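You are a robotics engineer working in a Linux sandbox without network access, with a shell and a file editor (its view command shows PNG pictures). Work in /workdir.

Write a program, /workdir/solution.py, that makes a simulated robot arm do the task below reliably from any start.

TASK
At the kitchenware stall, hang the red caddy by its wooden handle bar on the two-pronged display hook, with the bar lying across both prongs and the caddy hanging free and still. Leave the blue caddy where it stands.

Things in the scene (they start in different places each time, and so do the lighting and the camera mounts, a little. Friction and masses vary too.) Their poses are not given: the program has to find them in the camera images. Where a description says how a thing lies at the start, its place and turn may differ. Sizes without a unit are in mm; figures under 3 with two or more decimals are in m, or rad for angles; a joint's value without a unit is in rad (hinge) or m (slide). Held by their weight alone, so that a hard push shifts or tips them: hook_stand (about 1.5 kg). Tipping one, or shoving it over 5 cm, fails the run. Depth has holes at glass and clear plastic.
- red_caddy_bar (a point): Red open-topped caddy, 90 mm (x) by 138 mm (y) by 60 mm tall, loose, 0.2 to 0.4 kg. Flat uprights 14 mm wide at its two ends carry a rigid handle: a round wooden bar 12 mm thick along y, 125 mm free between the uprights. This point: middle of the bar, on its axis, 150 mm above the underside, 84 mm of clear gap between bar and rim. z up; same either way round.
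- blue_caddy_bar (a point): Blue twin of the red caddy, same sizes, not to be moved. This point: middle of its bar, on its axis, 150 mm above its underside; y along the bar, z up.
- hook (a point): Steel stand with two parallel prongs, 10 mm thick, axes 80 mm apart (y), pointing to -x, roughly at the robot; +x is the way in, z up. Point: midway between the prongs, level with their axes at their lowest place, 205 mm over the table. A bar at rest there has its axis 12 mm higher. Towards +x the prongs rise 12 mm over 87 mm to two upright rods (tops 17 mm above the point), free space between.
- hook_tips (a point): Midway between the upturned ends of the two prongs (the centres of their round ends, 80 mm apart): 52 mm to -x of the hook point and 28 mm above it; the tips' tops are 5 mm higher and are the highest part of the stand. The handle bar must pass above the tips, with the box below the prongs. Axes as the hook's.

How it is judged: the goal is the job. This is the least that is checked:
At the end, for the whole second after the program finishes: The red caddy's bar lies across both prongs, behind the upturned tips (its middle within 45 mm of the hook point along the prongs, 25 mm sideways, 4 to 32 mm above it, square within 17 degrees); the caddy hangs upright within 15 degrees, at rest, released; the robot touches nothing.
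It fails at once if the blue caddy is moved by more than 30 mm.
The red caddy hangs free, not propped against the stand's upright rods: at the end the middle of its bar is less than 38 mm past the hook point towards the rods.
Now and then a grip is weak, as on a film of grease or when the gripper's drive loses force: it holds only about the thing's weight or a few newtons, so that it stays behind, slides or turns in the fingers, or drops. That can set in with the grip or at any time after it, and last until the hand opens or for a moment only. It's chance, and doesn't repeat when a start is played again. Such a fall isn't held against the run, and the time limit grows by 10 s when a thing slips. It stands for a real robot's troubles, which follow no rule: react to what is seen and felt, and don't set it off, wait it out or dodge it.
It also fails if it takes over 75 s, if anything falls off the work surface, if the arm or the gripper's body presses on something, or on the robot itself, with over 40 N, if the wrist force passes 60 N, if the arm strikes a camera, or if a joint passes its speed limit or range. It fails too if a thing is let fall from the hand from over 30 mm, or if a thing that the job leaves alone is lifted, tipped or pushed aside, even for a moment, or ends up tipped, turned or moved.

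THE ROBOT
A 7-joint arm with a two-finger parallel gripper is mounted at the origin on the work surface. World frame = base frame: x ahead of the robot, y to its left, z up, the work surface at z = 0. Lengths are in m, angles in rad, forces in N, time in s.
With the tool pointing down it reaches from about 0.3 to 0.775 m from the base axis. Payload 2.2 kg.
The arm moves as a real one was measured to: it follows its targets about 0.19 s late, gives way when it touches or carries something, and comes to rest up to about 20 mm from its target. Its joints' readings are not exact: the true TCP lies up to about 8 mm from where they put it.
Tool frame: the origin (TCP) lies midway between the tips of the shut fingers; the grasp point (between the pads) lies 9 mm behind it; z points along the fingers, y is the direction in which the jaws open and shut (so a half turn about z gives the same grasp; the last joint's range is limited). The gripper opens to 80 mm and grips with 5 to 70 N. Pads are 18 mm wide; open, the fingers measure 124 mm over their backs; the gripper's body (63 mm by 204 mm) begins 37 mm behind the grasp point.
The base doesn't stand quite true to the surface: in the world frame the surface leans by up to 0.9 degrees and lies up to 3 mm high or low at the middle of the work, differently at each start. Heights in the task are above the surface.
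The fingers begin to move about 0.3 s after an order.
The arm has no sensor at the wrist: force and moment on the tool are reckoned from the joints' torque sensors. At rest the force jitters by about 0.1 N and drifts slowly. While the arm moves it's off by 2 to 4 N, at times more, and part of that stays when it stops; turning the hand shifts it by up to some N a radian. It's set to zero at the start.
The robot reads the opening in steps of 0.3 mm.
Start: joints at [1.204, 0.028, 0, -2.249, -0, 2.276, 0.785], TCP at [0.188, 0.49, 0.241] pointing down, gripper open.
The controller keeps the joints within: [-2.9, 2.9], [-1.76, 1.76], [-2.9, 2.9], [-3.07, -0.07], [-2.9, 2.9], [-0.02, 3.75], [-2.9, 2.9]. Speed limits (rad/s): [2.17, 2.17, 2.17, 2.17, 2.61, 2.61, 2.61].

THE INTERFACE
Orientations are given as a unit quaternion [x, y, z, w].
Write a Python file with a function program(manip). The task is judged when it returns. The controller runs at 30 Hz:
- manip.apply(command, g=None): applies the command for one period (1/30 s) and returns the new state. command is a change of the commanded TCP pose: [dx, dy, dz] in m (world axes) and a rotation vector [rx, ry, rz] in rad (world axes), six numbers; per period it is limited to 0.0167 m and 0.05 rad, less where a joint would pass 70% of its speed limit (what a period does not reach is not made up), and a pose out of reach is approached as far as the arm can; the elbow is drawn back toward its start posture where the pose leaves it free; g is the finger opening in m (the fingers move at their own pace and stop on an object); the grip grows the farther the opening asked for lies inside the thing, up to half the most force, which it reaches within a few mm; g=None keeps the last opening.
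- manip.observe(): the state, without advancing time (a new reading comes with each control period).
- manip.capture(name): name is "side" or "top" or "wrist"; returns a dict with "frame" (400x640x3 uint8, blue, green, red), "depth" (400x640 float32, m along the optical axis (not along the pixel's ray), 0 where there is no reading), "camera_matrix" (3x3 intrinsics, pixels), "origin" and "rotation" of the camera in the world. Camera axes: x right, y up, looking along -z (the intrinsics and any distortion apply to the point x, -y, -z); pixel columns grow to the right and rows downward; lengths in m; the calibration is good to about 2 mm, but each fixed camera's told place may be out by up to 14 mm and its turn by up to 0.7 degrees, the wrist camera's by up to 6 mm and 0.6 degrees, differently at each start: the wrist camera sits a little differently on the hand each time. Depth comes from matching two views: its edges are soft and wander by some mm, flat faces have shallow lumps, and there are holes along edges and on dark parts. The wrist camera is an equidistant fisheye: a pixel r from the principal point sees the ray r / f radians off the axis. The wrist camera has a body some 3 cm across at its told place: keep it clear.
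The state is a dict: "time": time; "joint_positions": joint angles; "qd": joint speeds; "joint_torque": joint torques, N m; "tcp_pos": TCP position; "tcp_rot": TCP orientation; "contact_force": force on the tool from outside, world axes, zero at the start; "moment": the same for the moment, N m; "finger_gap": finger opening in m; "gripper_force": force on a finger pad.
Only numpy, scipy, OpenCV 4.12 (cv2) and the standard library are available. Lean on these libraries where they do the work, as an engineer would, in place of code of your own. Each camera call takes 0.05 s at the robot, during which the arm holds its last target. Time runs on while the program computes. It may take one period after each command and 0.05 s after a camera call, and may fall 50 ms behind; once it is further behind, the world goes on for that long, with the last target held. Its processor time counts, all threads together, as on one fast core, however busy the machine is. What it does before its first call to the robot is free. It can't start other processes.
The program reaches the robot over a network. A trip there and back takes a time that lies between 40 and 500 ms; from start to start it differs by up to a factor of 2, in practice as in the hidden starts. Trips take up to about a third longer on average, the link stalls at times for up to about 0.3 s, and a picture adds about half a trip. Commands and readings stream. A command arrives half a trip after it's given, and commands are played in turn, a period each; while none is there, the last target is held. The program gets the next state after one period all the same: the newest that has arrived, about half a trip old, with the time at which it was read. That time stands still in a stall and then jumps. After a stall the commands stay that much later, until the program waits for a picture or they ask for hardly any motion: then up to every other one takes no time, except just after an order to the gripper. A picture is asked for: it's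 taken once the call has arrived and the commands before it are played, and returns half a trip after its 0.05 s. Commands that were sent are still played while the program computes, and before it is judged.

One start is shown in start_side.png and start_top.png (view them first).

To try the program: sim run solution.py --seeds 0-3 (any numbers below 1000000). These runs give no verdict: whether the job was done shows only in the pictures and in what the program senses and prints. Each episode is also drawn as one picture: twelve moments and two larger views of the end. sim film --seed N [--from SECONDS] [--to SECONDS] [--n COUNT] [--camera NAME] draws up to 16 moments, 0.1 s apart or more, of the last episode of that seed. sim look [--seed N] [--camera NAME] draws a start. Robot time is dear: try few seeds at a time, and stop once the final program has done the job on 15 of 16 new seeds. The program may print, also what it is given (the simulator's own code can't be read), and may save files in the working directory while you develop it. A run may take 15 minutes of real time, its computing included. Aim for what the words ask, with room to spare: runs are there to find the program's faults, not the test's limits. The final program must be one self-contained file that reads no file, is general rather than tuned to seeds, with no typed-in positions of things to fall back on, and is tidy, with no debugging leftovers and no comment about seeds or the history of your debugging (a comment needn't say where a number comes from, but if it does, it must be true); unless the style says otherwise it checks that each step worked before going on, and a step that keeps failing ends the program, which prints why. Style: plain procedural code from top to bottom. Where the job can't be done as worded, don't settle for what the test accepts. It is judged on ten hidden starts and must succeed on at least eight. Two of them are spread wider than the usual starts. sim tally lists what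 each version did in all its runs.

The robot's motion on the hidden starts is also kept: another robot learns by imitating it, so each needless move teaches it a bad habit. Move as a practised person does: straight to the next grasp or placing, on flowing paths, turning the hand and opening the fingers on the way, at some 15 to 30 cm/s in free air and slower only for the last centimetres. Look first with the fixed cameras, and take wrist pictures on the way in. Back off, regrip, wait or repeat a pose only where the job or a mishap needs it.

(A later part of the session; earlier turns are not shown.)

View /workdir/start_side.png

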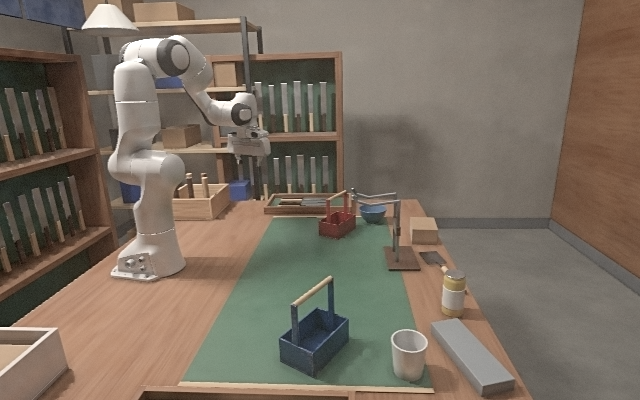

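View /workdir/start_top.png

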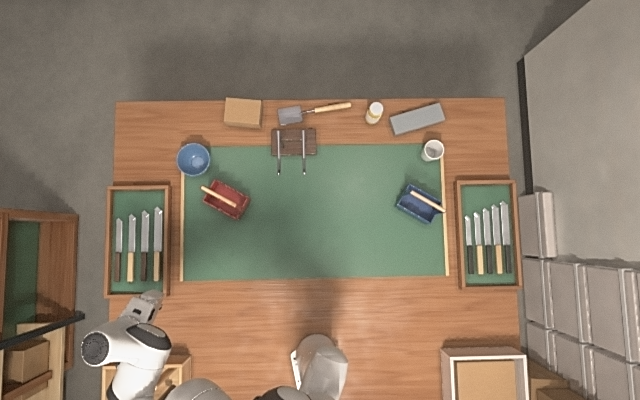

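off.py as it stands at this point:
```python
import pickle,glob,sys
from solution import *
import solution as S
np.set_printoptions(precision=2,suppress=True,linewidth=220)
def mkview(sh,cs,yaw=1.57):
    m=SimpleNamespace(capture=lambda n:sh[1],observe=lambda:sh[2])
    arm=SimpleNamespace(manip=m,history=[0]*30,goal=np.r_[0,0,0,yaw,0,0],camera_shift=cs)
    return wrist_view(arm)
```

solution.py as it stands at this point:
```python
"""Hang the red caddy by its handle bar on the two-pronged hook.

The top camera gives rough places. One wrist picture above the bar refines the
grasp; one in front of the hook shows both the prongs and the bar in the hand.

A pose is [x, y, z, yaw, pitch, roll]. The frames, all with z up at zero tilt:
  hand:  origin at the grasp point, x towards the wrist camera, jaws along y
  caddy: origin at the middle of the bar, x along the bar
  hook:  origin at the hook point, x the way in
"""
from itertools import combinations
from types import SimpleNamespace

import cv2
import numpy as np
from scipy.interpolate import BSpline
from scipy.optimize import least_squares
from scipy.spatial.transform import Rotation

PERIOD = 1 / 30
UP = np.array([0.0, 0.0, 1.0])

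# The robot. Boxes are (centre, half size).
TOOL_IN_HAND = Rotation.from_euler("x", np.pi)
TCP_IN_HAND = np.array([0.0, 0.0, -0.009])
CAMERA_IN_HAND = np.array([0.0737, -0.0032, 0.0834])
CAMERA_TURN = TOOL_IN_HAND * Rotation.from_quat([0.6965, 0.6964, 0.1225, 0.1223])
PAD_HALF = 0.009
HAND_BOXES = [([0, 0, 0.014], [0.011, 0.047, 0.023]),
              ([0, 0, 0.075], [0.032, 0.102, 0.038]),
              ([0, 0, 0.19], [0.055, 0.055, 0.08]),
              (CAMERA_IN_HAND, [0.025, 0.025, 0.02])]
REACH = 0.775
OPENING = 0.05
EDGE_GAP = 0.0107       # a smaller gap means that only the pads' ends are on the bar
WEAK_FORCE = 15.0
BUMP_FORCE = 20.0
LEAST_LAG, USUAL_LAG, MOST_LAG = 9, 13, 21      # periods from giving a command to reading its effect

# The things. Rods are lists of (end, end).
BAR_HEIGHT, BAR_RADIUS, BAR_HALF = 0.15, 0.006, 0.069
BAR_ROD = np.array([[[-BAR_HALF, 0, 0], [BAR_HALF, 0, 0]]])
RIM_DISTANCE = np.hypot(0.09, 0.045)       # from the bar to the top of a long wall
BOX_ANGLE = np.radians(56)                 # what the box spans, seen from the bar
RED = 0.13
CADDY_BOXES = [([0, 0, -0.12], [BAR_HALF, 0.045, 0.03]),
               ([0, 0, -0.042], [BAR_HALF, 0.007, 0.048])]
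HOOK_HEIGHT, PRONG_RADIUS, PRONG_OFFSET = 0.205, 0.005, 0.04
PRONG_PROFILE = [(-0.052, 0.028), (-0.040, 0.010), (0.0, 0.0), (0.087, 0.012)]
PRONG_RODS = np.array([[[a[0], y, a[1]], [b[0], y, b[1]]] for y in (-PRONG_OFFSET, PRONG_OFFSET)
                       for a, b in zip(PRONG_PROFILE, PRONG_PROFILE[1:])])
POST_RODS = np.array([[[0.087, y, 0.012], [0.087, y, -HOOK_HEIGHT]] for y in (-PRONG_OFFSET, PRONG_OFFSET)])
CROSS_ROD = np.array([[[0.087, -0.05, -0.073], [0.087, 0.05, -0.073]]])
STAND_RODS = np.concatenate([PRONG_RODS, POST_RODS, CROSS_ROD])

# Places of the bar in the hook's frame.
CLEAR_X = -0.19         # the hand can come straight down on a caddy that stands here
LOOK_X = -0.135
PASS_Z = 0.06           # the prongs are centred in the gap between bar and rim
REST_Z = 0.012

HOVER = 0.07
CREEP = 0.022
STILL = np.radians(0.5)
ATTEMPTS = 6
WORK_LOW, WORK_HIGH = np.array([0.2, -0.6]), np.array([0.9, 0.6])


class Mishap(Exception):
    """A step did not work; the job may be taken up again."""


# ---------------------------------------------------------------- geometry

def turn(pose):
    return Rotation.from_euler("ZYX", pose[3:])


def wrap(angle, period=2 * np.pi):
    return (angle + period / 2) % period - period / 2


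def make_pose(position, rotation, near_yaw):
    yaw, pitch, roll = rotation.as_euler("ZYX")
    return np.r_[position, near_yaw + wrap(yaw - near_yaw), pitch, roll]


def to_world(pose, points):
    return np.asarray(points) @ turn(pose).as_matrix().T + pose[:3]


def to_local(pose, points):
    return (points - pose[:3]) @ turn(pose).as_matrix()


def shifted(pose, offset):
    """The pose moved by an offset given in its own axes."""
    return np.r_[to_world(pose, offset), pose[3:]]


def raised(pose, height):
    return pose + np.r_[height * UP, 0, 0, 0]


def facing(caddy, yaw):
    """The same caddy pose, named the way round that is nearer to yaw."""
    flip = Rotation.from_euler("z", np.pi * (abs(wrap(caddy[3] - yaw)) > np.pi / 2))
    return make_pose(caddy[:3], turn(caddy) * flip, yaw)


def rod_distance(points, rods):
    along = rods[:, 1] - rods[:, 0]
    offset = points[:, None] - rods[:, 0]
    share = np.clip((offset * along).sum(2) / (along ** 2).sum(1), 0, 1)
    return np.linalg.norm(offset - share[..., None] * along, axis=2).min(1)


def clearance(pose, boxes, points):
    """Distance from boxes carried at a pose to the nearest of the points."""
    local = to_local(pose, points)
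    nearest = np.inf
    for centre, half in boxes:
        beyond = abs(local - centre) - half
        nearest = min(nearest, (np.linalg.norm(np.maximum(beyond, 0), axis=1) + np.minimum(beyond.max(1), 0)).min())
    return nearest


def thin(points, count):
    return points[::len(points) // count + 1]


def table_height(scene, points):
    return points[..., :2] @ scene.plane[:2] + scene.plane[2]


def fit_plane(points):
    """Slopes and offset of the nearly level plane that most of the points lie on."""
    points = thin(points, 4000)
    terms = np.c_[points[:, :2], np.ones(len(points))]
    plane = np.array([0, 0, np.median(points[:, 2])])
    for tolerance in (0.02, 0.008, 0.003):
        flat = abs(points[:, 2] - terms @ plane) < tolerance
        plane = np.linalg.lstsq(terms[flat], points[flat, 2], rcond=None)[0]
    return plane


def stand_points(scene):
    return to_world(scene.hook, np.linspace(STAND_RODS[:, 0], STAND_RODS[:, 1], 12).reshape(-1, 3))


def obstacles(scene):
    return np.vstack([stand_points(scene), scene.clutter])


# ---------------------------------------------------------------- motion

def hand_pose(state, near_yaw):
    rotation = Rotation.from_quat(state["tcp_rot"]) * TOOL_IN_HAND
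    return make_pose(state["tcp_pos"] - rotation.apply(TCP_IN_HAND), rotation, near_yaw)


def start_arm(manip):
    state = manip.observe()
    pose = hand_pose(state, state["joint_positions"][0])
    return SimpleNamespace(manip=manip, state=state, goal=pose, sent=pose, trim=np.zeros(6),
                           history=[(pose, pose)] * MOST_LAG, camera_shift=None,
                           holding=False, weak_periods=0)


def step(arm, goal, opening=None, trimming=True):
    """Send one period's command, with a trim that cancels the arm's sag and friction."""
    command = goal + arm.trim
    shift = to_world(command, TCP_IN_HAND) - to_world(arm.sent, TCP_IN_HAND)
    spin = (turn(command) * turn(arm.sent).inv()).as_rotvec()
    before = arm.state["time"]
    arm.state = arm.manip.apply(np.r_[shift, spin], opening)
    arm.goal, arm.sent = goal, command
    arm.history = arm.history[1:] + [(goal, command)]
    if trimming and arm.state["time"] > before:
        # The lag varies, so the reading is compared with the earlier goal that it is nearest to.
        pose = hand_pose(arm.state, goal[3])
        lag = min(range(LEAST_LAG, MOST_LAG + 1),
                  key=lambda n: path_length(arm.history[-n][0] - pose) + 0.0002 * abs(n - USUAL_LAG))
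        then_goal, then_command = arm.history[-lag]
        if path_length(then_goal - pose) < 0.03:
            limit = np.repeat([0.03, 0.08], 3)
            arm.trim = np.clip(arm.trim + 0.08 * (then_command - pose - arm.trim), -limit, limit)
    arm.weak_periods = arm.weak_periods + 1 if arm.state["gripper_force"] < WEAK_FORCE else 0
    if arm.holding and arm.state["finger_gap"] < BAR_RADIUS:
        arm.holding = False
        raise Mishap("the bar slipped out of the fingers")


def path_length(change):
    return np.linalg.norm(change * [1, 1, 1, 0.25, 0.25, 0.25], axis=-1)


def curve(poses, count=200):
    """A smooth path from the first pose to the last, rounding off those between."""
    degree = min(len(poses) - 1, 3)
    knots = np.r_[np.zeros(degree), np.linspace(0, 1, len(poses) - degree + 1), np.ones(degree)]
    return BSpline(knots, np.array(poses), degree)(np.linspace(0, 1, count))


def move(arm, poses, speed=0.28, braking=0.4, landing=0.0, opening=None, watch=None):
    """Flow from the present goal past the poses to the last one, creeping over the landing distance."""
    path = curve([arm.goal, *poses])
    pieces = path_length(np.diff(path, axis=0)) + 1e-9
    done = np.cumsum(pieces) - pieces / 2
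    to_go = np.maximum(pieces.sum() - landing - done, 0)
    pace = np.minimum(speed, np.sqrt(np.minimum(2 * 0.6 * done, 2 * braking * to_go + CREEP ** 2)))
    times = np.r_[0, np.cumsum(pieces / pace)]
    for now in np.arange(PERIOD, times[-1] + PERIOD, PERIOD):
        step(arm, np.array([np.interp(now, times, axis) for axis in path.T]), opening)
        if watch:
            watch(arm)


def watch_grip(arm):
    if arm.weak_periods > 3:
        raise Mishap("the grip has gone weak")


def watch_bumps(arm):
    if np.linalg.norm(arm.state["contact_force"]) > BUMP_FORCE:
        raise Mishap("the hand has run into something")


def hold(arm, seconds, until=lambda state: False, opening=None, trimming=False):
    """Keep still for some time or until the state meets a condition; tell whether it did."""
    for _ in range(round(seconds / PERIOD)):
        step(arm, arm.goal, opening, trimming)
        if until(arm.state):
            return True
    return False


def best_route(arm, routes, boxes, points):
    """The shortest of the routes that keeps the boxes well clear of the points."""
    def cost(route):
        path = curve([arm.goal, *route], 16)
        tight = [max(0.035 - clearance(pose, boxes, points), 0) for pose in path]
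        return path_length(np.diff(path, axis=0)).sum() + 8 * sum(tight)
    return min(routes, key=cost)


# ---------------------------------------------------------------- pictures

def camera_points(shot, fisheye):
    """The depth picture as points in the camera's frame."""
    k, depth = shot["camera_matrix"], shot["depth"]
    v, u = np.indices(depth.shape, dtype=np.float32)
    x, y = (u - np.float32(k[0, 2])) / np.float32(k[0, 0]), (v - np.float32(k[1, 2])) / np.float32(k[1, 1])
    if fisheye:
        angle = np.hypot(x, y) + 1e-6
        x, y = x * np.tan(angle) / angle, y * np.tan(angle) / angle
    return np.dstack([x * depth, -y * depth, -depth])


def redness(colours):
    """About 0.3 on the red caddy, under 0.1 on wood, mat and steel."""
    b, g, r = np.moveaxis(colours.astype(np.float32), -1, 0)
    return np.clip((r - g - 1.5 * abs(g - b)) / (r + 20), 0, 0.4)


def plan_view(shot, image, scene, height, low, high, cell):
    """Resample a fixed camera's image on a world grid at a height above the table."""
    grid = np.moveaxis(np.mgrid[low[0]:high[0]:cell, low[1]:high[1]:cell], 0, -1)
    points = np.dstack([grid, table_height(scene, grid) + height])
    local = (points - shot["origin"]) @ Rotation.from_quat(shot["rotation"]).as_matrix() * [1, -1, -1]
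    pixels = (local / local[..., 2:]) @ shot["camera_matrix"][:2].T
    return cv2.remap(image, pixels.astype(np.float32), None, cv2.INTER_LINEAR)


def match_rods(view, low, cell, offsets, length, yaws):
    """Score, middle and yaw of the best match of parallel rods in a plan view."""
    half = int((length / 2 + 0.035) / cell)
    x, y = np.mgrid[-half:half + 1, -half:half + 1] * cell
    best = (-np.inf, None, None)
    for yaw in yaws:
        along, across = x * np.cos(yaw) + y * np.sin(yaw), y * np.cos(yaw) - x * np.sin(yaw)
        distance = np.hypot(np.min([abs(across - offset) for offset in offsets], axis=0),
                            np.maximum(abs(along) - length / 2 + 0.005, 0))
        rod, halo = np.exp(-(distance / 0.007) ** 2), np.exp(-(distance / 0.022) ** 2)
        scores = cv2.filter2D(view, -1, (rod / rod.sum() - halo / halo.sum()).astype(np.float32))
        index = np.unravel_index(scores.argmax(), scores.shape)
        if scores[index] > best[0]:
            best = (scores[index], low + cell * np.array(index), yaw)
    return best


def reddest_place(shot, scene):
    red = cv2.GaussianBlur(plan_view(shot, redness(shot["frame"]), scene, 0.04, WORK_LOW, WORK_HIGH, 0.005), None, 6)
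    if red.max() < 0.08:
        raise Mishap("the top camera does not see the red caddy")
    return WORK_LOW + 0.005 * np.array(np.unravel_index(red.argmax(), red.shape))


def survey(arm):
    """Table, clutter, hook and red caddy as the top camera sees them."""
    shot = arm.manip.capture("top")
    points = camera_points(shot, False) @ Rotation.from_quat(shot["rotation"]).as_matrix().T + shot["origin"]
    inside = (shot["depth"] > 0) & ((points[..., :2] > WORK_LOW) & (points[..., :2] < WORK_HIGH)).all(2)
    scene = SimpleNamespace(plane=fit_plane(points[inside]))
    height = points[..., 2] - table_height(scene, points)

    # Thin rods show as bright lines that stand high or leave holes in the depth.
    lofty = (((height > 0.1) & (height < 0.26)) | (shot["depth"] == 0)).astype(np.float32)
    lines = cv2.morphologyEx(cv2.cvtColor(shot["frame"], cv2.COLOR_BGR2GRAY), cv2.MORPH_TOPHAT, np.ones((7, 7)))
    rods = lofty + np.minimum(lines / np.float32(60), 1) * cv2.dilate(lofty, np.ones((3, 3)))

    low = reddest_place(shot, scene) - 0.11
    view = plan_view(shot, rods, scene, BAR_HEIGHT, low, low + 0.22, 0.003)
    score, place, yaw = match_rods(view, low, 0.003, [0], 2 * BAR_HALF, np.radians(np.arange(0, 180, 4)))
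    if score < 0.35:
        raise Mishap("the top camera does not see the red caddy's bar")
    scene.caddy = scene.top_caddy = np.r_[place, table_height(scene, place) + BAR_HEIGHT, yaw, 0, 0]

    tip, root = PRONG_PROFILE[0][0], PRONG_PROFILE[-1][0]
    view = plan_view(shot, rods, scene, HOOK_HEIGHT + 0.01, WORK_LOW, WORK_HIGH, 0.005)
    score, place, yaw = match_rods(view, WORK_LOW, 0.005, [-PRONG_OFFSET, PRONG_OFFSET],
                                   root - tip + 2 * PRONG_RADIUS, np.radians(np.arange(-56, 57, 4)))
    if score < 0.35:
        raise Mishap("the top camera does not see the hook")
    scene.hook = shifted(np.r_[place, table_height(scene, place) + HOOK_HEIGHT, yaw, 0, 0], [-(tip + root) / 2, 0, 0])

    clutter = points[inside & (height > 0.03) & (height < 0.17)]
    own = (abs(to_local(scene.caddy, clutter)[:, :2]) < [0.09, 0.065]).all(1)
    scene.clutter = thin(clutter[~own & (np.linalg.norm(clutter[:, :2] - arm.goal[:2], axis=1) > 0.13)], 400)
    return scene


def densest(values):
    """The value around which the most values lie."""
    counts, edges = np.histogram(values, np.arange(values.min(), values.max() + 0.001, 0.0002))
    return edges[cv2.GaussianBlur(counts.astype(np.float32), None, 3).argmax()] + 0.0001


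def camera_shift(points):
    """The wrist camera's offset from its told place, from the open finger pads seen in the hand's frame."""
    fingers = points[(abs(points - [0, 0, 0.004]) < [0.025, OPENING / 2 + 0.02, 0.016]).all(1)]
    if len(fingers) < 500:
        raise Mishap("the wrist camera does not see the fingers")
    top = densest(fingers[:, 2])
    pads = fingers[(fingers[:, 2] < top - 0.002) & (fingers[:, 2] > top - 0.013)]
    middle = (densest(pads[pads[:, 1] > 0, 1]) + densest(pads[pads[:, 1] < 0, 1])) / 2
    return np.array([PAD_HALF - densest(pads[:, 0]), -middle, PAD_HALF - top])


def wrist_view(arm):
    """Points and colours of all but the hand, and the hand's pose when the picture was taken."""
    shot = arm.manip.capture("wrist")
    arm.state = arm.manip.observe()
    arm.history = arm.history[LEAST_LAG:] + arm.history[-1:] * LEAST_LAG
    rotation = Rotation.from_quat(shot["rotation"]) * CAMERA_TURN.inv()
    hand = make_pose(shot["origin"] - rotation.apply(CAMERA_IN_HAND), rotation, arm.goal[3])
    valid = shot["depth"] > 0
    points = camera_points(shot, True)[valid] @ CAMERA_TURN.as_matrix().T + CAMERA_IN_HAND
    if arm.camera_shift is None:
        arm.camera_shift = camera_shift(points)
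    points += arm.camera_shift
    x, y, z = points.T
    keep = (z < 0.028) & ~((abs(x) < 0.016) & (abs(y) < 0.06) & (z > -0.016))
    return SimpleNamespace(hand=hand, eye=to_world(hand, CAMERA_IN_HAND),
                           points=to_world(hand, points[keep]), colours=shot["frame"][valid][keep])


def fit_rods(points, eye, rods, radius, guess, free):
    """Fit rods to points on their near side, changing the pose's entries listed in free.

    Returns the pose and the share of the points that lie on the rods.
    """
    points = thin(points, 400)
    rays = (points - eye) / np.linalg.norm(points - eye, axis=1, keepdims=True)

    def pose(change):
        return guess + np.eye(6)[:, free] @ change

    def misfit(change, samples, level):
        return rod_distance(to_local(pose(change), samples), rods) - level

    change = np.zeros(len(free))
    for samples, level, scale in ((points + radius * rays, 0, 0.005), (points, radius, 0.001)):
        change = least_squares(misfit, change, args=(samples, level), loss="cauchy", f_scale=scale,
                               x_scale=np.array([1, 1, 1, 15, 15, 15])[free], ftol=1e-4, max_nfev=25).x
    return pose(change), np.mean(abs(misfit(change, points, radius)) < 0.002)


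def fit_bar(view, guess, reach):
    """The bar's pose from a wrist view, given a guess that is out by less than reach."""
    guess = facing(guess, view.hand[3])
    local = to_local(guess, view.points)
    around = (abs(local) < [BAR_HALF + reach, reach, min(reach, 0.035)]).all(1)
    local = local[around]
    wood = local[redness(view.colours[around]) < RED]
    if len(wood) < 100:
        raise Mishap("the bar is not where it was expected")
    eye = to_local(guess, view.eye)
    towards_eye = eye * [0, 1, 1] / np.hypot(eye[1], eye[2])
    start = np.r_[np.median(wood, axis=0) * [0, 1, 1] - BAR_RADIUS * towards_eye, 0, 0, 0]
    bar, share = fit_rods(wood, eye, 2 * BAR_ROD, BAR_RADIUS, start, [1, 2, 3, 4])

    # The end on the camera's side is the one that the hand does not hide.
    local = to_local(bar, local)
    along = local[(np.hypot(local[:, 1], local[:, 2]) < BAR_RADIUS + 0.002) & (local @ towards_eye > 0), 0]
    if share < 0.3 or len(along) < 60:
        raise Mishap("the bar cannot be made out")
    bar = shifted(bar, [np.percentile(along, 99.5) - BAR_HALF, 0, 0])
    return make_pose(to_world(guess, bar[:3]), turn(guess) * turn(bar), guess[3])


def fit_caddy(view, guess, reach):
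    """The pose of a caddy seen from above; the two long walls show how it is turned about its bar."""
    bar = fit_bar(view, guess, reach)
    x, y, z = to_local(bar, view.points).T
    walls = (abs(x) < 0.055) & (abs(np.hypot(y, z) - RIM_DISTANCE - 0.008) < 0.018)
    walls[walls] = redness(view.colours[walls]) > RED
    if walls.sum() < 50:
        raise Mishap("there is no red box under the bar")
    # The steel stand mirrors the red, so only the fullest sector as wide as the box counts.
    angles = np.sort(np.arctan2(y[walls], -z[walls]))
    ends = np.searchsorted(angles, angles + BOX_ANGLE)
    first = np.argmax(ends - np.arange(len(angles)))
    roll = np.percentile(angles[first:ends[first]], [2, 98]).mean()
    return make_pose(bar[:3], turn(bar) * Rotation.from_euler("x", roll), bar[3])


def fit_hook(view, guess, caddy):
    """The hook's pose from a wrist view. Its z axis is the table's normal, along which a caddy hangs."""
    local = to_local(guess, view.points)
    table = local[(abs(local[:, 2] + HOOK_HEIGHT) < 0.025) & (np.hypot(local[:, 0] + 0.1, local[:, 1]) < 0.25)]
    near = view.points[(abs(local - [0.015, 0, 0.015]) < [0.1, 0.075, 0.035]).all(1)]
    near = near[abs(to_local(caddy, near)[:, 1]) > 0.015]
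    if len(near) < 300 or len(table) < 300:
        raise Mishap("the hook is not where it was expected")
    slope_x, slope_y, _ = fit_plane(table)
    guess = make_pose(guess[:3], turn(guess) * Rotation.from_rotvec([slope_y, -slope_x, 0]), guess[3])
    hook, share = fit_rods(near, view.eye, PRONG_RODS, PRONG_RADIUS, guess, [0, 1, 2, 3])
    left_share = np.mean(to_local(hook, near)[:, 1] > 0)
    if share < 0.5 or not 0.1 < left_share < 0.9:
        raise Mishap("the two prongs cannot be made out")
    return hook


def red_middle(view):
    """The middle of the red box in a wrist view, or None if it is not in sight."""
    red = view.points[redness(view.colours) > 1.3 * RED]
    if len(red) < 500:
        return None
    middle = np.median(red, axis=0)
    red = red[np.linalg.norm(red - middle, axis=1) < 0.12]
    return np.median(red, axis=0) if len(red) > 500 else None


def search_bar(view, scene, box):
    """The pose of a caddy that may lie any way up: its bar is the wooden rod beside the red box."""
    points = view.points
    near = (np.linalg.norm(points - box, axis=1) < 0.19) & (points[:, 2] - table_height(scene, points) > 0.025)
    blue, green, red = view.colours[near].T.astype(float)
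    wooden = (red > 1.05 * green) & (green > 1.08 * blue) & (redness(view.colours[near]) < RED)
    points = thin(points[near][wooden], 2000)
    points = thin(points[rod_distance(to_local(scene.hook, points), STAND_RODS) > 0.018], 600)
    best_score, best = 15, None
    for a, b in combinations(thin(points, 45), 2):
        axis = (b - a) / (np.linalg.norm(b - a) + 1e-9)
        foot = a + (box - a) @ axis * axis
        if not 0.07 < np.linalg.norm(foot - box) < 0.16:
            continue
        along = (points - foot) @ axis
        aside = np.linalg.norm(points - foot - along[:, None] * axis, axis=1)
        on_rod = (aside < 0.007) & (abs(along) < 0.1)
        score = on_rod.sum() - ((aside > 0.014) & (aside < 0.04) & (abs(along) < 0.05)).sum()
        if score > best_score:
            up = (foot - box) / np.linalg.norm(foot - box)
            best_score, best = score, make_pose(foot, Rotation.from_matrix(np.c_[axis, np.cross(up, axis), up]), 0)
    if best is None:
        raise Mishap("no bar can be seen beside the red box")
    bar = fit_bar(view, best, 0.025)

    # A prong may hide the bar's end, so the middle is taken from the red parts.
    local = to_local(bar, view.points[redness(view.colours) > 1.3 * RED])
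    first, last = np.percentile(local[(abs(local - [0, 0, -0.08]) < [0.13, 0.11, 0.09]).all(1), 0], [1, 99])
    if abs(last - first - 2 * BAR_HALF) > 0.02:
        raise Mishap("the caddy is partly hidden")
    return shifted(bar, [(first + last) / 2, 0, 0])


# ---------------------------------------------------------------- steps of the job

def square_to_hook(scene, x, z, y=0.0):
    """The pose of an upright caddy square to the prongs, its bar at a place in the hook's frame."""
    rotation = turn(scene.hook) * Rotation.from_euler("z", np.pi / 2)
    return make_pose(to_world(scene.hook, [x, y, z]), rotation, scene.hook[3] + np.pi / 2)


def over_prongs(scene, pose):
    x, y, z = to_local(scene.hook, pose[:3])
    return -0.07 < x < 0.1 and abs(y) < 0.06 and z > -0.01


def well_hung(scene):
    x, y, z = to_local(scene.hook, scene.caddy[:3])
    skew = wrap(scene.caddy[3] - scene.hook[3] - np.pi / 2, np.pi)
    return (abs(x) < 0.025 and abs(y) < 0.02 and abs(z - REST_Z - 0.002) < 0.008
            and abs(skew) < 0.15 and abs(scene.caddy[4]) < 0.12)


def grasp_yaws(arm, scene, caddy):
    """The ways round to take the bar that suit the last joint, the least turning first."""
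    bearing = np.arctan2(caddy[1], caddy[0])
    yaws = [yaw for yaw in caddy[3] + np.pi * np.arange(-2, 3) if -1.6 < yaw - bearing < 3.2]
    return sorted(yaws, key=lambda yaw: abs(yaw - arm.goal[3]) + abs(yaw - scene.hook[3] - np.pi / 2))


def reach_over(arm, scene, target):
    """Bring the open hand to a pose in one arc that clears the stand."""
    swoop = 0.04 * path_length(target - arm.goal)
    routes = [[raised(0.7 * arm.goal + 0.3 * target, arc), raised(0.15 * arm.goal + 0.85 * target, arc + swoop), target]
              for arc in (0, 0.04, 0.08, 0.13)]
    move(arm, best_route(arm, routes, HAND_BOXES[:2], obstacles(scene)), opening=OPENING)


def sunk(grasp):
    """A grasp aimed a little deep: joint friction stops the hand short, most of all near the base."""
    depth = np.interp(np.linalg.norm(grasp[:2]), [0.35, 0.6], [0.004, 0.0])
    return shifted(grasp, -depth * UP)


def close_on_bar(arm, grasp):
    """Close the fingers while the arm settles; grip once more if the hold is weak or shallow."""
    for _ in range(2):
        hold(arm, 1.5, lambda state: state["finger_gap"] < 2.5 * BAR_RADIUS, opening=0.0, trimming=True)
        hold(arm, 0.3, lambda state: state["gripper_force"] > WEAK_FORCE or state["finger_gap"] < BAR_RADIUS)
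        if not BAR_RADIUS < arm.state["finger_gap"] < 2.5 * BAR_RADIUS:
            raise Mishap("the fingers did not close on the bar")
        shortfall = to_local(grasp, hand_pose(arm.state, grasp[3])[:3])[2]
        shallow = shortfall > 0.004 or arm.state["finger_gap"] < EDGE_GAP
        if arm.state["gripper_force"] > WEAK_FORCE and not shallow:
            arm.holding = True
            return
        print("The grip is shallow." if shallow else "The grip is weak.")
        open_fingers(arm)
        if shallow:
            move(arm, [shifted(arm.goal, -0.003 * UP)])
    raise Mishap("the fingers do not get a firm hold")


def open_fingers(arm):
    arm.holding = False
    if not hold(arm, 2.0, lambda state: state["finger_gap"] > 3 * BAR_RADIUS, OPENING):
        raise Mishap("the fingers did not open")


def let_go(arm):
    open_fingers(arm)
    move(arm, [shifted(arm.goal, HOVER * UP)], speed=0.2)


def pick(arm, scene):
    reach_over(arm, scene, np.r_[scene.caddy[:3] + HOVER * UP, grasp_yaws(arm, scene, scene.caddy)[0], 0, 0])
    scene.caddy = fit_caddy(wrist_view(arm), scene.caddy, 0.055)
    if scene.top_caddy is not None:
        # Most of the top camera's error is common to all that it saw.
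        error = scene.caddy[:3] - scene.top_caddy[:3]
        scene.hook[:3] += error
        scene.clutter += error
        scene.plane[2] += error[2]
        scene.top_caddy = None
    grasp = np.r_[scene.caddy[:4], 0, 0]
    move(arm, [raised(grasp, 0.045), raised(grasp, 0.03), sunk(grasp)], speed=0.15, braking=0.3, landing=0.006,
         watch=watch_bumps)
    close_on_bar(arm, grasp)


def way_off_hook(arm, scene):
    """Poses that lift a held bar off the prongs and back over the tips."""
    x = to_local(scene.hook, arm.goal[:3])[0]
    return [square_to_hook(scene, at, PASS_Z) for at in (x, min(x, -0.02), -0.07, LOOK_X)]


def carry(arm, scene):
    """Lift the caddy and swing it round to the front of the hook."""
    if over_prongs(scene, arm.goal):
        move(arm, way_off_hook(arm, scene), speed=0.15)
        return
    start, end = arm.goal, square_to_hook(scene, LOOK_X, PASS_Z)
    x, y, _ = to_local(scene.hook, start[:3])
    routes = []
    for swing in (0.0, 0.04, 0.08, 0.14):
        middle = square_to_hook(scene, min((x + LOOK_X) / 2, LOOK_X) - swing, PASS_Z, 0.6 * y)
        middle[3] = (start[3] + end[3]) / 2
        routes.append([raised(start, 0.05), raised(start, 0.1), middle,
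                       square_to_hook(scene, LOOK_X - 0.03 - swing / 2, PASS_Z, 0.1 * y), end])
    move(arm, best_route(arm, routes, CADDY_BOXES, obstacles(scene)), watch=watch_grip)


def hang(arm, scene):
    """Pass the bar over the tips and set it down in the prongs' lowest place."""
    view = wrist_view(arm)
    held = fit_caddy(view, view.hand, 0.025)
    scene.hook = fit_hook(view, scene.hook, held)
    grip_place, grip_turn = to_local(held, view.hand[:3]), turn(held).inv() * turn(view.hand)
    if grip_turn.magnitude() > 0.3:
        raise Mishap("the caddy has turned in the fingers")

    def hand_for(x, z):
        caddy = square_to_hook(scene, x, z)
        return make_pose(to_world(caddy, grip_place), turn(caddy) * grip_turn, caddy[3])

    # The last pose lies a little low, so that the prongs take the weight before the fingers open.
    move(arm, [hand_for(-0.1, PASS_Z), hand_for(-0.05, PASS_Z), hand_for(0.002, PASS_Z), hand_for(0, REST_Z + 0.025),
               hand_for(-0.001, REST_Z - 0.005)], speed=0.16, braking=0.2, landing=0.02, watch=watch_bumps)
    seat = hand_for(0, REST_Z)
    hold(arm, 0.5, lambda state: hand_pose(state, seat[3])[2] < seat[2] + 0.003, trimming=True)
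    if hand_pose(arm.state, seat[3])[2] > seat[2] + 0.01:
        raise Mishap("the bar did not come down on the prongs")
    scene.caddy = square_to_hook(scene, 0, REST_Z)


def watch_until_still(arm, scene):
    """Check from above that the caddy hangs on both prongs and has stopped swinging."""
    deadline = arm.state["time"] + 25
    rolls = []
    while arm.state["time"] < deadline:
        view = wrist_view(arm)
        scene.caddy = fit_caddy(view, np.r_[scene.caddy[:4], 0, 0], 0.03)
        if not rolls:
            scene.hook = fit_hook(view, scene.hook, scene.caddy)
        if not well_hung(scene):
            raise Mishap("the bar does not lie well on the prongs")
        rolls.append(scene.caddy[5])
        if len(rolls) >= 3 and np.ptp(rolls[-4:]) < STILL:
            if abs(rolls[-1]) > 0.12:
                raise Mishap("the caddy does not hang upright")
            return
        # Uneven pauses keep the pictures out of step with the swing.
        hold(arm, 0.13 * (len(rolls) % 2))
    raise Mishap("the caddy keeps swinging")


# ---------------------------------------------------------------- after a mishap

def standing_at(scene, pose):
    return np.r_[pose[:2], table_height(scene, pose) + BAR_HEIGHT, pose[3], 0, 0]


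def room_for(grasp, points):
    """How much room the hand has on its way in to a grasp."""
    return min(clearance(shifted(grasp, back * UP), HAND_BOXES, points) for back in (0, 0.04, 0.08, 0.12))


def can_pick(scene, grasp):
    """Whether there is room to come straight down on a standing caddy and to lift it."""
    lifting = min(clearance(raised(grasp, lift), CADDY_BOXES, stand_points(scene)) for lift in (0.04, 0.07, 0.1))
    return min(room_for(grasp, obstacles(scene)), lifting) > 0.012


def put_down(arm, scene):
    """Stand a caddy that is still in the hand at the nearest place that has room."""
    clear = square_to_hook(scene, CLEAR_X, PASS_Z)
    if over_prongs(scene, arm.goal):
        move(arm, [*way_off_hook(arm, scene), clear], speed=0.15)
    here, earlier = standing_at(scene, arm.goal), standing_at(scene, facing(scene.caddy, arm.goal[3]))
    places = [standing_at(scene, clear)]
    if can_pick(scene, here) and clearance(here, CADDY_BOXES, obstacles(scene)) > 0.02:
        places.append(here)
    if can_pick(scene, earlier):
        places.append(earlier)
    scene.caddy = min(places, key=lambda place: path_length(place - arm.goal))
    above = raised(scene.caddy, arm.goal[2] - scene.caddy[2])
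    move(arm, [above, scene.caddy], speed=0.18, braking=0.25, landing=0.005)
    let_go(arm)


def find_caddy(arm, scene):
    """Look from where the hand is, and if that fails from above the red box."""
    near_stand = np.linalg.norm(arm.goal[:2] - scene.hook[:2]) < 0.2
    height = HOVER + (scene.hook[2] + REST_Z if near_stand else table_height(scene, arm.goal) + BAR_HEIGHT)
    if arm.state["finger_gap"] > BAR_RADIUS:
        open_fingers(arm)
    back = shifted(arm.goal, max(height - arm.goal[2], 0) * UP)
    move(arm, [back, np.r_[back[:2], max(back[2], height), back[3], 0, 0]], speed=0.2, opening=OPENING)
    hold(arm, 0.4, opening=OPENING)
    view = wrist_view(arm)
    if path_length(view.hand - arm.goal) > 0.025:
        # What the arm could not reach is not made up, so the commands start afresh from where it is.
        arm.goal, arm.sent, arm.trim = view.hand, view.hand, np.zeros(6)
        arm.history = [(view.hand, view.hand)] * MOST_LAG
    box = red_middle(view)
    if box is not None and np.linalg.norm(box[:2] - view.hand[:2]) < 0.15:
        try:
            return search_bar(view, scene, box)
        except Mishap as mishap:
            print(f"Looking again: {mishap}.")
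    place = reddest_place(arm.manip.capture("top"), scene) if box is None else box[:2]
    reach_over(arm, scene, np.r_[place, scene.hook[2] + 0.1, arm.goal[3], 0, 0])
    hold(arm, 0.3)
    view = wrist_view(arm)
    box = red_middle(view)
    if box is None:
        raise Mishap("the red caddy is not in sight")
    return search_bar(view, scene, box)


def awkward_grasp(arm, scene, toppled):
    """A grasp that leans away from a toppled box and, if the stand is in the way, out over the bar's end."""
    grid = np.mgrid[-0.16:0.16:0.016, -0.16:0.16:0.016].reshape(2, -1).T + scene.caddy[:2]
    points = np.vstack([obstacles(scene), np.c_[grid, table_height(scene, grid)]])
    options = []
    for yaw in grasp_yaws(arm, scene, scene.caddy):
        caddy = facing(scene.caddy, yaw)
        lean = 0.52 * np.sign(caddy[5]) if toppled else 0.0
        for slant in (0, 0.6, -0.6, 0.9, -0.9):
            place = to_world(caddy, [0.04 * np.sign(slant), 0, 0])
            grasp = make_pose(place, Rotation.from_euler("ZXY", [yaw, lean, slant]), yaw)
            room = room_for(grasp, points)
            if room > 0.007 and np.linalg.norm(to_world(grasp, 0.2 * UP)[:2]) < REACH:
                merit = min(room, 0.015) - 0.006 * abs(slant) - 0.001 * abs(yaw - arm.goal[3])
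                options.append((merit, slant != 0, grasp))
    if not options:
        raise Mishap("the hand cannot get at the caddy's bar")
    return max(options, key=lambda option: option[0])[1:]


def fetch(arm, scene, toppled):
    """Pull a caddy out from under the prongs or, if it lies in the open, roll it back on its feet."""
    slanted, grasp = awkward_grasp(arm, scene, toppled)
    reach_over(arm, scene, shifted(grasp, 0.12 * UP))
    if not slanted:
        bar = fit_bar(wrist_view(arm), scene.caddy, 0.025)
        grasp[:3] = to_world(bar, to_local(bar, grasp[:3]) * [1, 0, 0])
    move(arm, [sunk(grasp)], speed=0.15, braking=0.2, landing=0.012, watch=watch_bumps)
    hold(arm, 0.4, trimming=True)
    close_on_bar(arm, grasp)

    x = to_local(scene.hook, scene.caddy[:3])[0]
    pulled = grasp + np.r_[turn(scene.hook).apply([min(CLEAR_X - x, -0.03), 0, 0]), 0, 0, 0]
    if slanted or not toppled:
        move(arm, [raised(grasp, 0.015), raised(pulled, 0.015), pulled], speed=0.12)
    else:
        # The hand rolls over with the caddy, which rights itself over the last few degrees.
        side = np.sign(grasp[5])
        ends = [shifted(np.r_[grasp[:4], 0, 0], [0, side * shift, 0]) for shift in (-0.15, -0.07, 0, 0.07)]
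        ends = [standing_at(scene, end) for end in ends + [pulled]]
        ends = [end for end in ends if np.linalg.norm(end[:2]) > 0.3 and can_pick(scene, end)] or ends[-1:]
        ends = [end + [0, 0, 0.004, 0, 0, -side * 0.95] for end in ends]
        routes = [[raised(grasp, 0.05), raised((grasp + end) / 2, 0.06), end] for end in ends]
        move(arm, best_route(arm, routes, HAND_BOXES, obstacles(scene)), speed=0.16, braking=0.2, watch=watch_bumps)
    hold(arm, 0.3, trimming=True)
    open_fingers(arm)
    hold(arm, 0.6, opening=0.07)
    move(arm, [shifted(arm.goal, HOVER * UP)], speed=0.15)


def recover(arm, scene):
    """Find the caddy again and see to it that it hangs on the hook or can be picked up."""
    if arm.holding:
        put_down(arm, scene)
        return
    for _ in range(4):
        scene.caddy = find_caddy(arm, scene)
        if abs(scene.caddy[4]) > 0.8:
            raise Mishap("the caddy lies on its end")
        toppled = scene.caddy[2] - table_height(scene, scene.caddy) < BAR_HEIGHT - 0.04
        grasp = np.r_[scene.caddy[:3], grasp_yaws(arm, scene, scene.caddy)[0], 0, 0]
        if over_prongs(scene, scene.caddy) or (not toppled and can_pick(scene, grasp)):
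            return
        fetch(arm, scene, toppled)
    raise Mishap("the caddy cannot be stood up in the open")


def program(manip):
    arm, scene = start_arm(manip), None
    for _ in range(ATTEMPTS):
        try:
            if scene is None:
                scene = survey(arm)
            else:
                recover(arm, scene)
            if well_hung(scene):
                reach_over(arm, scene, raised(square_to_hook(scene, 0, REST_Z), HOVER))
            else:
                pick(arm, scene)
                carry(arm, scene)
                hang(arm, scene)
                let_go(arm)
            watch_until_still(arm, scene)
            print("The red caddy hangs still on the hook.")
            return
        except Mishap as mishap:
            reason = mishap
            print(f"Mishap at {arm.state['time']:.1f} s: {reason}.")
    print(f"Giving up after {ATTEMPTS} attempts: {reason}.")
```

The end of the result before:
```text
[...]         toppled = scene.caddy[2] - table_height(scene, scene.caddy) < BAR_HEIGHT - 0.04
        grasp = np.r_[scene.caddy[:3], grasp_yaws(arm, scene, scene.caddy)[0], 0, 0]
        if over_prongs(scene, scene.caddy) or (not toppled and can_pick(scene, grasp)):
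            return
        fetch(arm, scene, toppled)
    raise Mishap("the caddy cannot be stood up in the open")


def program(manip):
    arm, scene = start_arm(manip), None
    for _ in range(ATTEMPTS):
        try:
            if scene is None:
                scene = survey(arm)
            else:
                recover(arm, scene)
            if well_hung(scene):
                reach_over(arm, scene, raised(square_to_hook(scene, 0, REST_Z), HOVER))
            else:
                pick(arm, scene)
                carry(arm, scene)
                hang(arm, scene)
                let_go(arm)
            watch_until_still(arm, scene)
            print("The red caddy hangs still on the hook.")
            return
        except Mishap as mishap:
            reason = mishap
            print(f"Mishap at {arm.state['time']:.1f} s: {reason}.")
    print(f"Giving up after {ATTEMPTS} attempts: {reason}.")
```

```bash
cd /workdir; python3 - <<'E'
s=open('solution.py').read()
for a,b in [("About 0.3 on the red caddy, under 0.1 on wood, mat and steel.","About 0.3 on the red caddy and mostly under 0.1 on wood, mat and steel."),
("# the prongs are centred in","# the prongs are about centred in"),
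("CAMERA_IN_HAND = np.array([0.0737, -0.0032, 0.0834])\n","CAMERA_IN_HAND = np.array([0.0737, -0.0032, 0.0834])     # the wrist camera's mount as it is told\n"),
("camera_shift=None,\n                           holding=False","camera_shift=None, holding=False"),
("HOVER = 0.07\nCREEP = 0.022\nSTILL = np.radians(0.5)\n","HOVER = 0.07            # height of the hand over the bar for a look\nCREEP = 0.022           # speed at the end of a move\nSTILL = np.radians(0.5)     # the most that a caddy at rest turns between pictures\n"),
("# Places of the bar in the hook's frame.","# Places of the bar in the hook's frame.")]:
    assert a in s,a; s=s.replace(a,b)
open('solution.py','w').write(s)
E
sim run solution.py --seeds 200-207
```

```text
seed 200: ran (13.39 s, 0.33 s of it while the program computed)
  peaks (forces smoothed over 0.04 s; joint_speed as a share of its limit): {'wrist_N': 5.3, 'joint_speed': 0.37}
  printed:
    The red caddy hangs still on the hook.
seed 201: ran (13.94 s, 0.35 s of it while the program computed)
  peaks (forces smoothed over 0.04 s; joint_speed as a share of its limit): {'wrist_N': 4.92, 'joint_speed': 0.48}
  printed:
    The red caddy hangs still on the hook.
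seed 202: ran (16.95 s, 0.32 s of it while the program computed)
  peaks (forces smoothed over 0.04 s; joint_speed as a share of its limit): {'wrist_N': 3.96, 'joint_speed': 0.32}
  printed:
    The red caddy hangs still on the hook.
seed 203: ran (14.33 s, 0.53 s of it while the program computed)
  peaks (forces smoothed over 0.04 s; joint_speed as a share of its limit): {'wrist_N': 4.94, 'joint_speed': 0.4}
  printed:
    The red caddy hangs still on the hook.
seed 204: ran (14.44 s, 0.33 s of it while the program computed)
  peaks (forces smoothed over 0.04 s; joint_speed as a share of its limit): {'wrist_N': 4.48, 'joint_speed': 0.44}
  printed:
    The red caddy hangs still on the hook.
seed 205: ran (15.57 s, 0.48 s of it while the program computed)
  peaks (forces smoothed over 0.04 s; joint_speed as a share of its limit): {'wrist_N': 5.37, 'joint_speed': 0.36}
  printed:
    The red caddy hangs still on the hook.
seed 206: ran (16.27 s, 0.28 s of it while the program computed)
  peaks (forces smoothed over 0.04 s; joint_speed as a share of its limit): {'wrist_N': 3.92, 'joint_speed': 0.35}
  printed:
    The red caddy hangs still on the hook.
seed 207: ran (15.94 s, 0.31 s of it while the program computed)
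  peaks (forces smoothed over 0.04 s; joint_speed as a share of its limit): {'wrist_N': 5.07, 'joint_speed': 0.41}
  printed:
    The red caddy hangs still on the hook.
seed 200 drawn, picture: /workdir/pics/film_58_200.png
seed 201 drawn, picture: /workdir/pics/film_58_201.png
seed 202 drawn, picture: /workdir/pics/film_58_202.png
seed 203 drawn, picture: /workdir/pics/film_58_203.png
seed 204 drawn, picture: /workdir/pics/film_58_204.png
seed 205 drawn, picture: /workdir/pics/film_58_205.png
seed 206 drawn, picture: /workdir/pics/film_58_206.png
seed 207 drawn, picture: /workdir/pics/film_58_207.png
8 run
```

```bash
cd /workdir; sim run solution.py --seeds 208-215 | grep -v drawn; python3 - <<'E'
import cv2,glob,numpy as np
ims=[cv2.resize(cv2.imread(sorted(glob.glob(f'pics/film_*_{s}.png'))[-1])[675:],(800,300)) for s in range(200,216)]
for n,o in(('a',0),('b',8)):cv2.imwrite(n+'.png',np.vstack([np.hstack(ims[o+i:o+i+2]) for i in range(0,8,2)]))
E
sim tally solution.py
```

View /workdir/a.png

View /workdir/b.png

```text
seed 208: ran (17.87 s, 0.25 s of it while the program computed)
  peaks (forces smoothed over 0.04 s; joint_speed as a share of its limit): {'wrist_N': 5.59, 'joint_speed': 0.32}
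  printed:
    The red caddy hangs still on the hook.
seed 209: ran (16.63 s, 0.4 s of it while the program computed)
  peaks (forces smoothed over 0.04 s; joint_speed as a share of its limit): {'wrist_N': 4.73, 'joint_speed': 0.41}
  printed:
    The red caddy hangs still on the hook.
seed 210: ran (16.8 s, 0.28 s of it while the program computed)
  peaks (forces smoothed over 0.04 s; joint_speed as a share of its limit): {'wrist_N': 4.03, 'joint_speed': 0.33}
  printed:
    The red caddy hangs still on the hook.
seed 211: ran (13.78 s, 0.33 s of it while the program computed)
  peaks (forces smoothed over 0.04 s; joint_speed as a share of its limit): {'wrist_N': 5.81, 'joint_speed': 0.36}
  printed:
    The red caddy hangs still on the hook.
seed 212: ran (16.45 s, 0.38 s of it while the program computed)
  peaks (forces smoothed over 0.04 s; joint_speed as a share of its limit): {'wrist_N': 4.53, 'joint_speed': 0.37}
  printed:
    The red caddy hangs still on the hook.
seed 213: ran (12.58 s, 0.23 s of it while the program computed)
  peaks (forces smoothed over 0.04 s; joint_speed as a share of its limit): {'wrist_N': 4.95, 'joint_speed': 0.34}
  printed:
    The red caddy hangs still on the hook.
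seed 214: ran (13.65 s, 0.31 s of it while the program computed)
  peaks (forces smoothed over 0.04 s; joint_speed as a share of its limit): {'wrist_N': 5.72, 'joint_speed': 0.33}
  printed:
    The red caddy hangs still on the hook.
seed 215: ran (14.27 s, 0.37 s of it while the program computed)
  peaks (forces smoothed over 0.04 s; joint_speed as a share of its limit): {'wrist_N': 4.12, 'joint_speed': 0.48}
  printed:
    The red caddy hangs still on the hook.
8 run
version 1, grab.py: 8 runs, on seeds 0-7; peak wrist force 0 N, highest fall 0 mm, largest shift of a thing to be left alone 0 mm
version 2, exp.py: 3 runs, on seeds 0,5,7; peak wrist force 4 N, highest fall 0 mm, largest shift of a thing to be left alone 0 mm
version 3, dev.py: 4 runs, on seeds 0-3; peak wrist force 6 N, highest fall 0 mm, largest shift of a thing to be left alone 0 mm
version 4, dev.py: 6 runs, on seeds 4-9; peak wrist force 6 N, highest fall 0 mm, largest shift of a thing to be left alone 0 mm
version 5, dev.py: 6 runs, on seeds 0-3,5-6; peak wrist force 42 N, highest fall 100 mm, largest shift of a thing to be left alone 0 mm
version 6, dev.py: 5 runs, on seeds 0-2,5-6; peak wrist force 10 N, highest fall 101 mm, largest shift of a thing to be left alone 0 mm
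version 7, dev.py: 5 runs, on seeds 0,3,5-6,9; peak wrist force 7 N, highest fall 94 mm, largest shift of a thing to be left alone 0 mm
version 8, dev.py: 3 runs, on seeds 0,3,9; peak wrist force 34 N, highest fall 45 mm, largest shift of a thing to be left alone 0 mm
version 9, dev.py: 2 runs, on seeds 3,9; peak wrist force 29 N, highest fall 1 mm, largest shift of a thing to be left alone 0 mm
version 10, dev.py: 8 runs, on seeds 7,100-106; peak wrist force 5 N, highest fall 0 mm, largest shift of a thing to be left alone 0 mm
version 11, solution.py as it stands: 16 runs, on seeds 200-215; peak wrist force 6 N, highest fall 0 mm, largest shift of a thing to be left alone 0 mm
```

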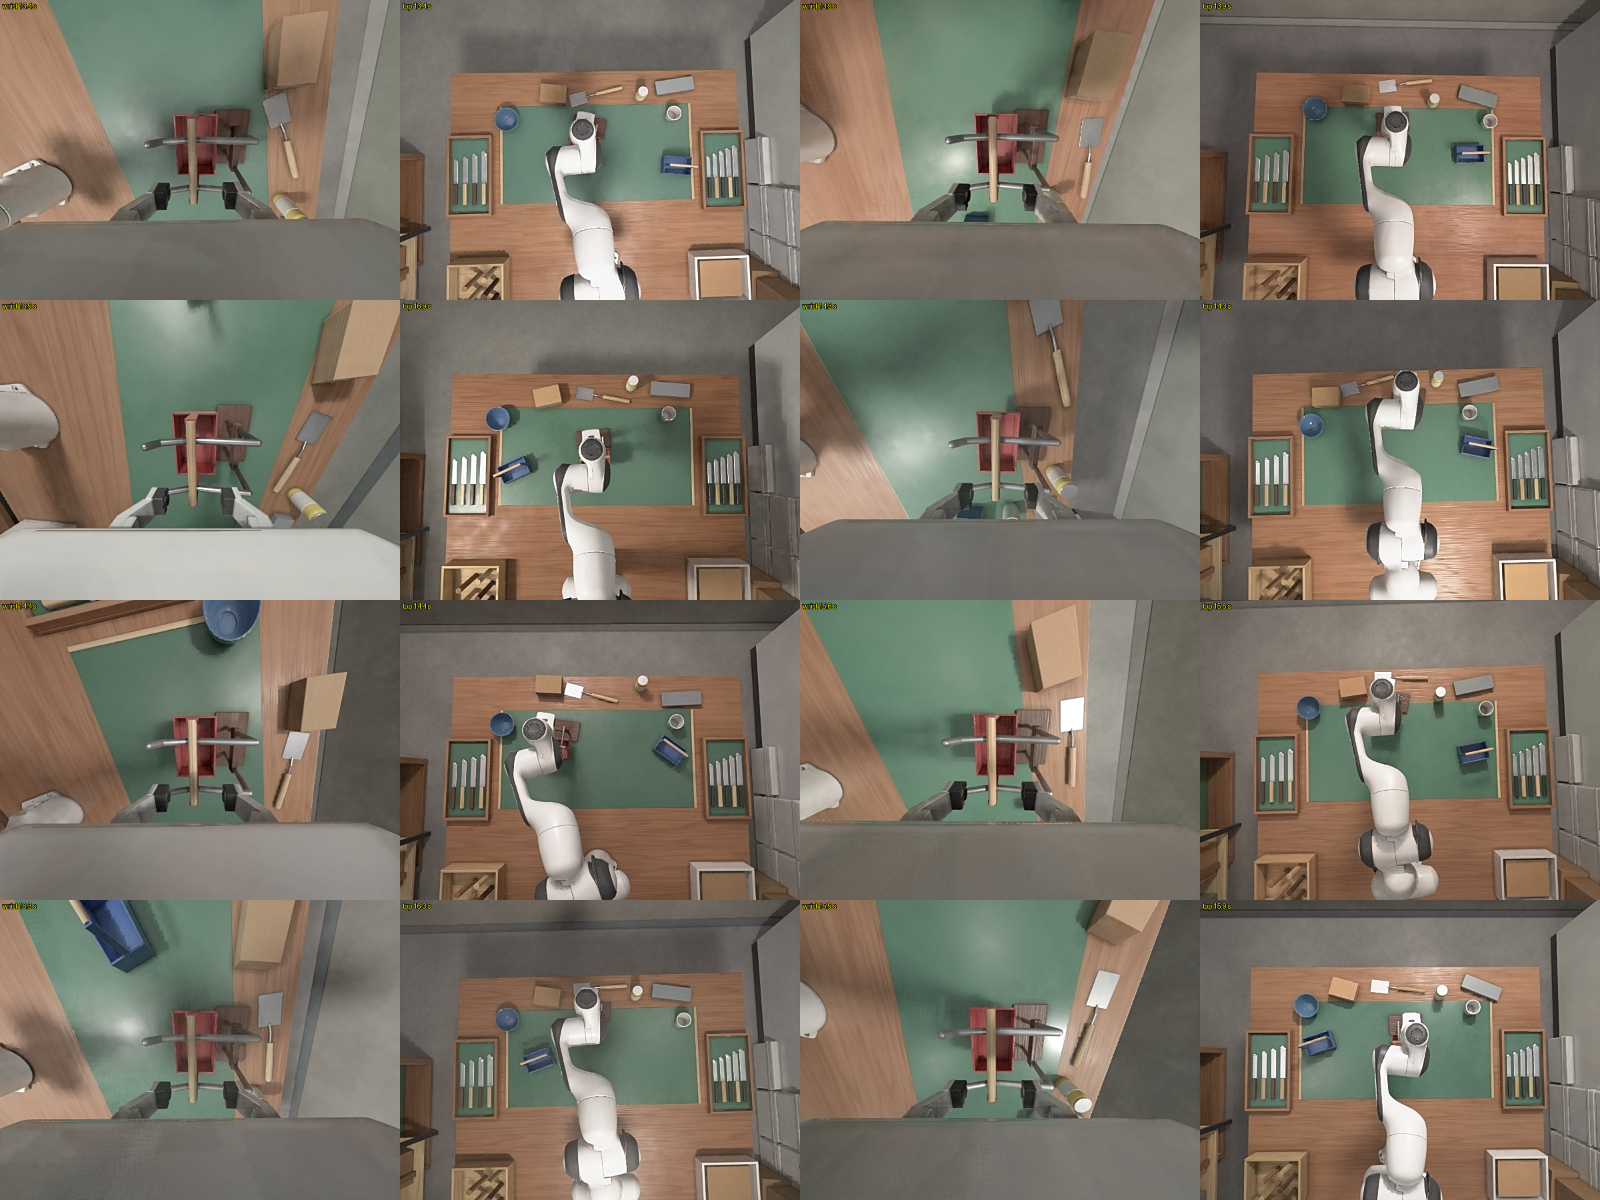

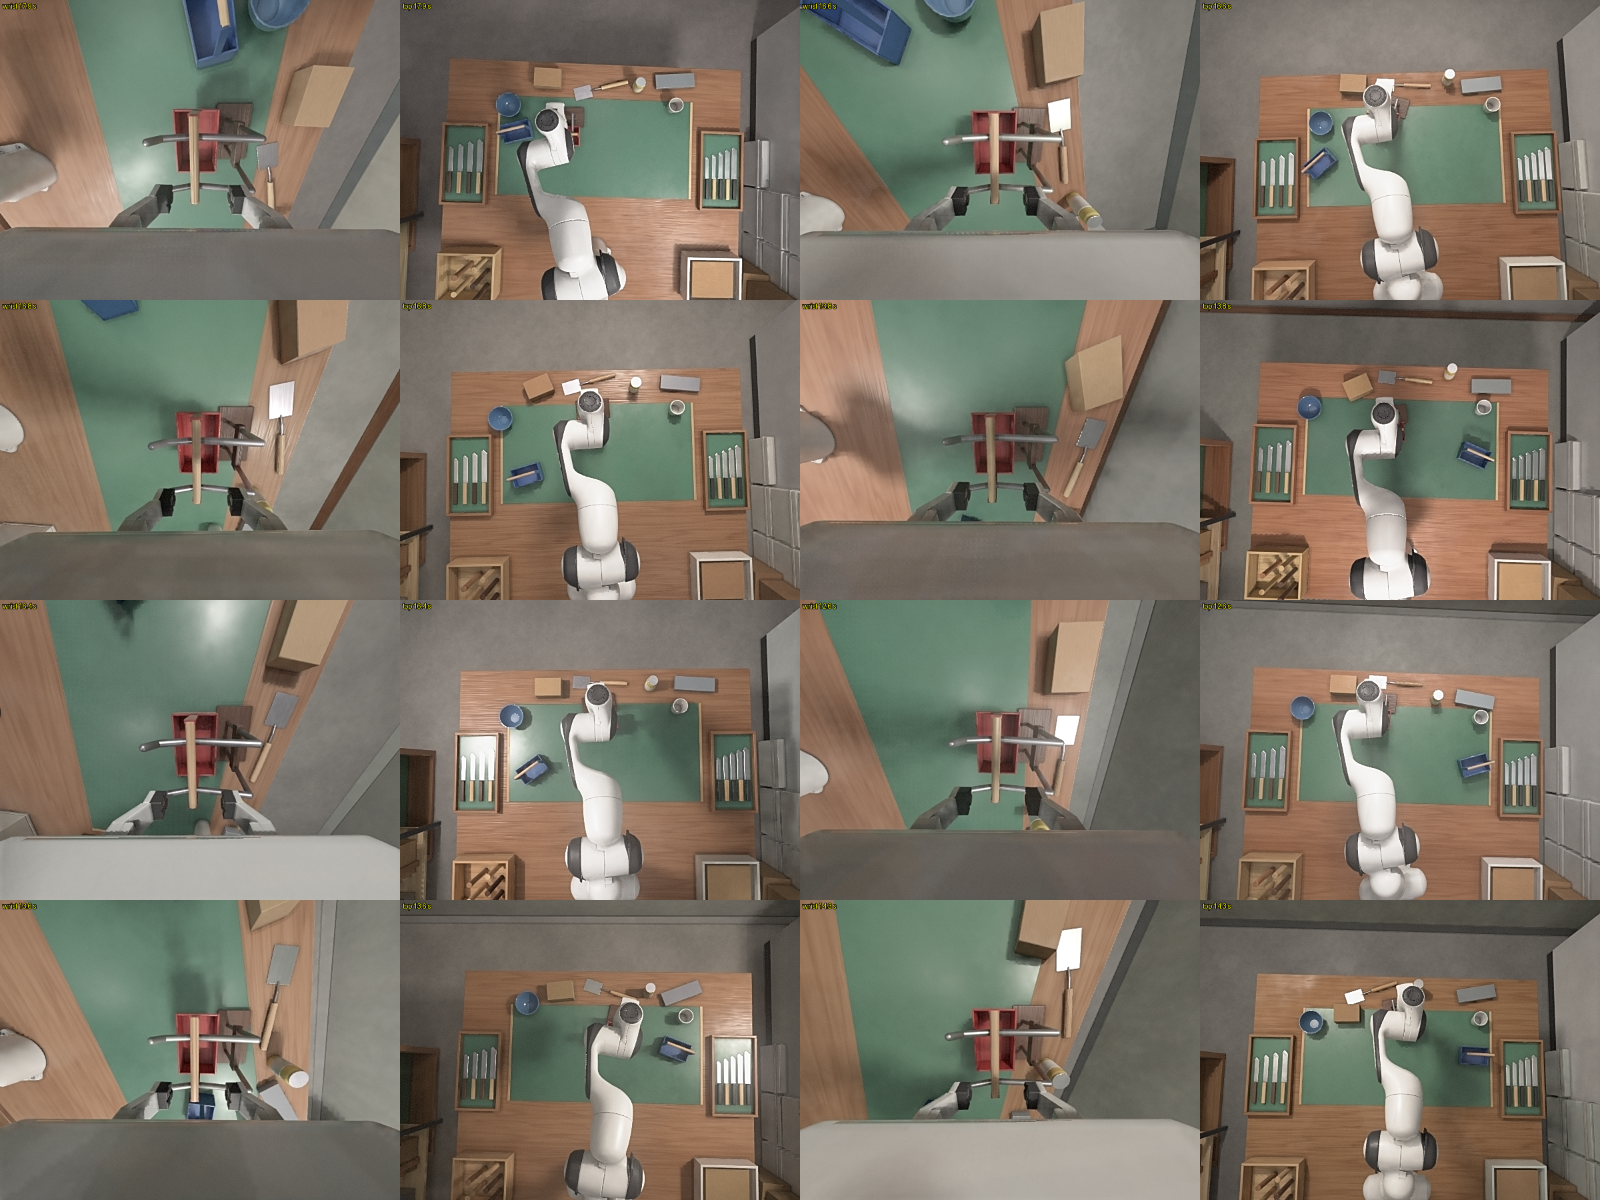

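```bash
cd /workdir; cat > t10.py <<'E'
from off import *
for k in (435311,459149):
    log,shots,ev,sc,cs=pickle.load(open(f'data/run_{k}.pkl','rb'));sc=SimpleNamespace(**sc)
    for i,sh in enumerate(shots):
        if sh[0]!='wrist':continue
        v=mkview(sh,cs)
        try:c=search_bar(v,sc,red_middle(v))
        except Exception as e:continue
        if c[2]<.1:
            b=fit_bar(v,c+[.004,0,.005,0,0,0],.025);print(k,i,(to_world(b,to_local(b,c[:3])*[1,0,0])-c[:3])*1e3)
E
python3 t10.py; mkdir -p scratch; mv t*.py v.py ed.py geo.py coarse.py exp.py grab.py dev.py wrap.py inj*.py lg.py off.py a.png b.png data scratch/; rm -rf __pycache__; ls; sim tally solution.py | tail -1
```

```text
435311 2 [0.04 0.16 0.05]
435311 3 [ 0.04  0.14 -0.04]
459149 2 [ 0.05 -0.01 -0.09]
459149 3 [ 0.63 -0.17  0.28]
459149 4 [-0.09  0.02 -0.02]
459149 5 [ 0.11 -0.04 -0.15]
459149 6 [ 0.36 -0.1  -0.  ]
pics
scratch
solution.py
start_side.png
start_top.png
version 11, solution.py as it stands: 16 runs, on seeds 200-215; peak wrist force 6 N, highest fall 0 mm, largest shift of a thing to be left alone 0 mm
```

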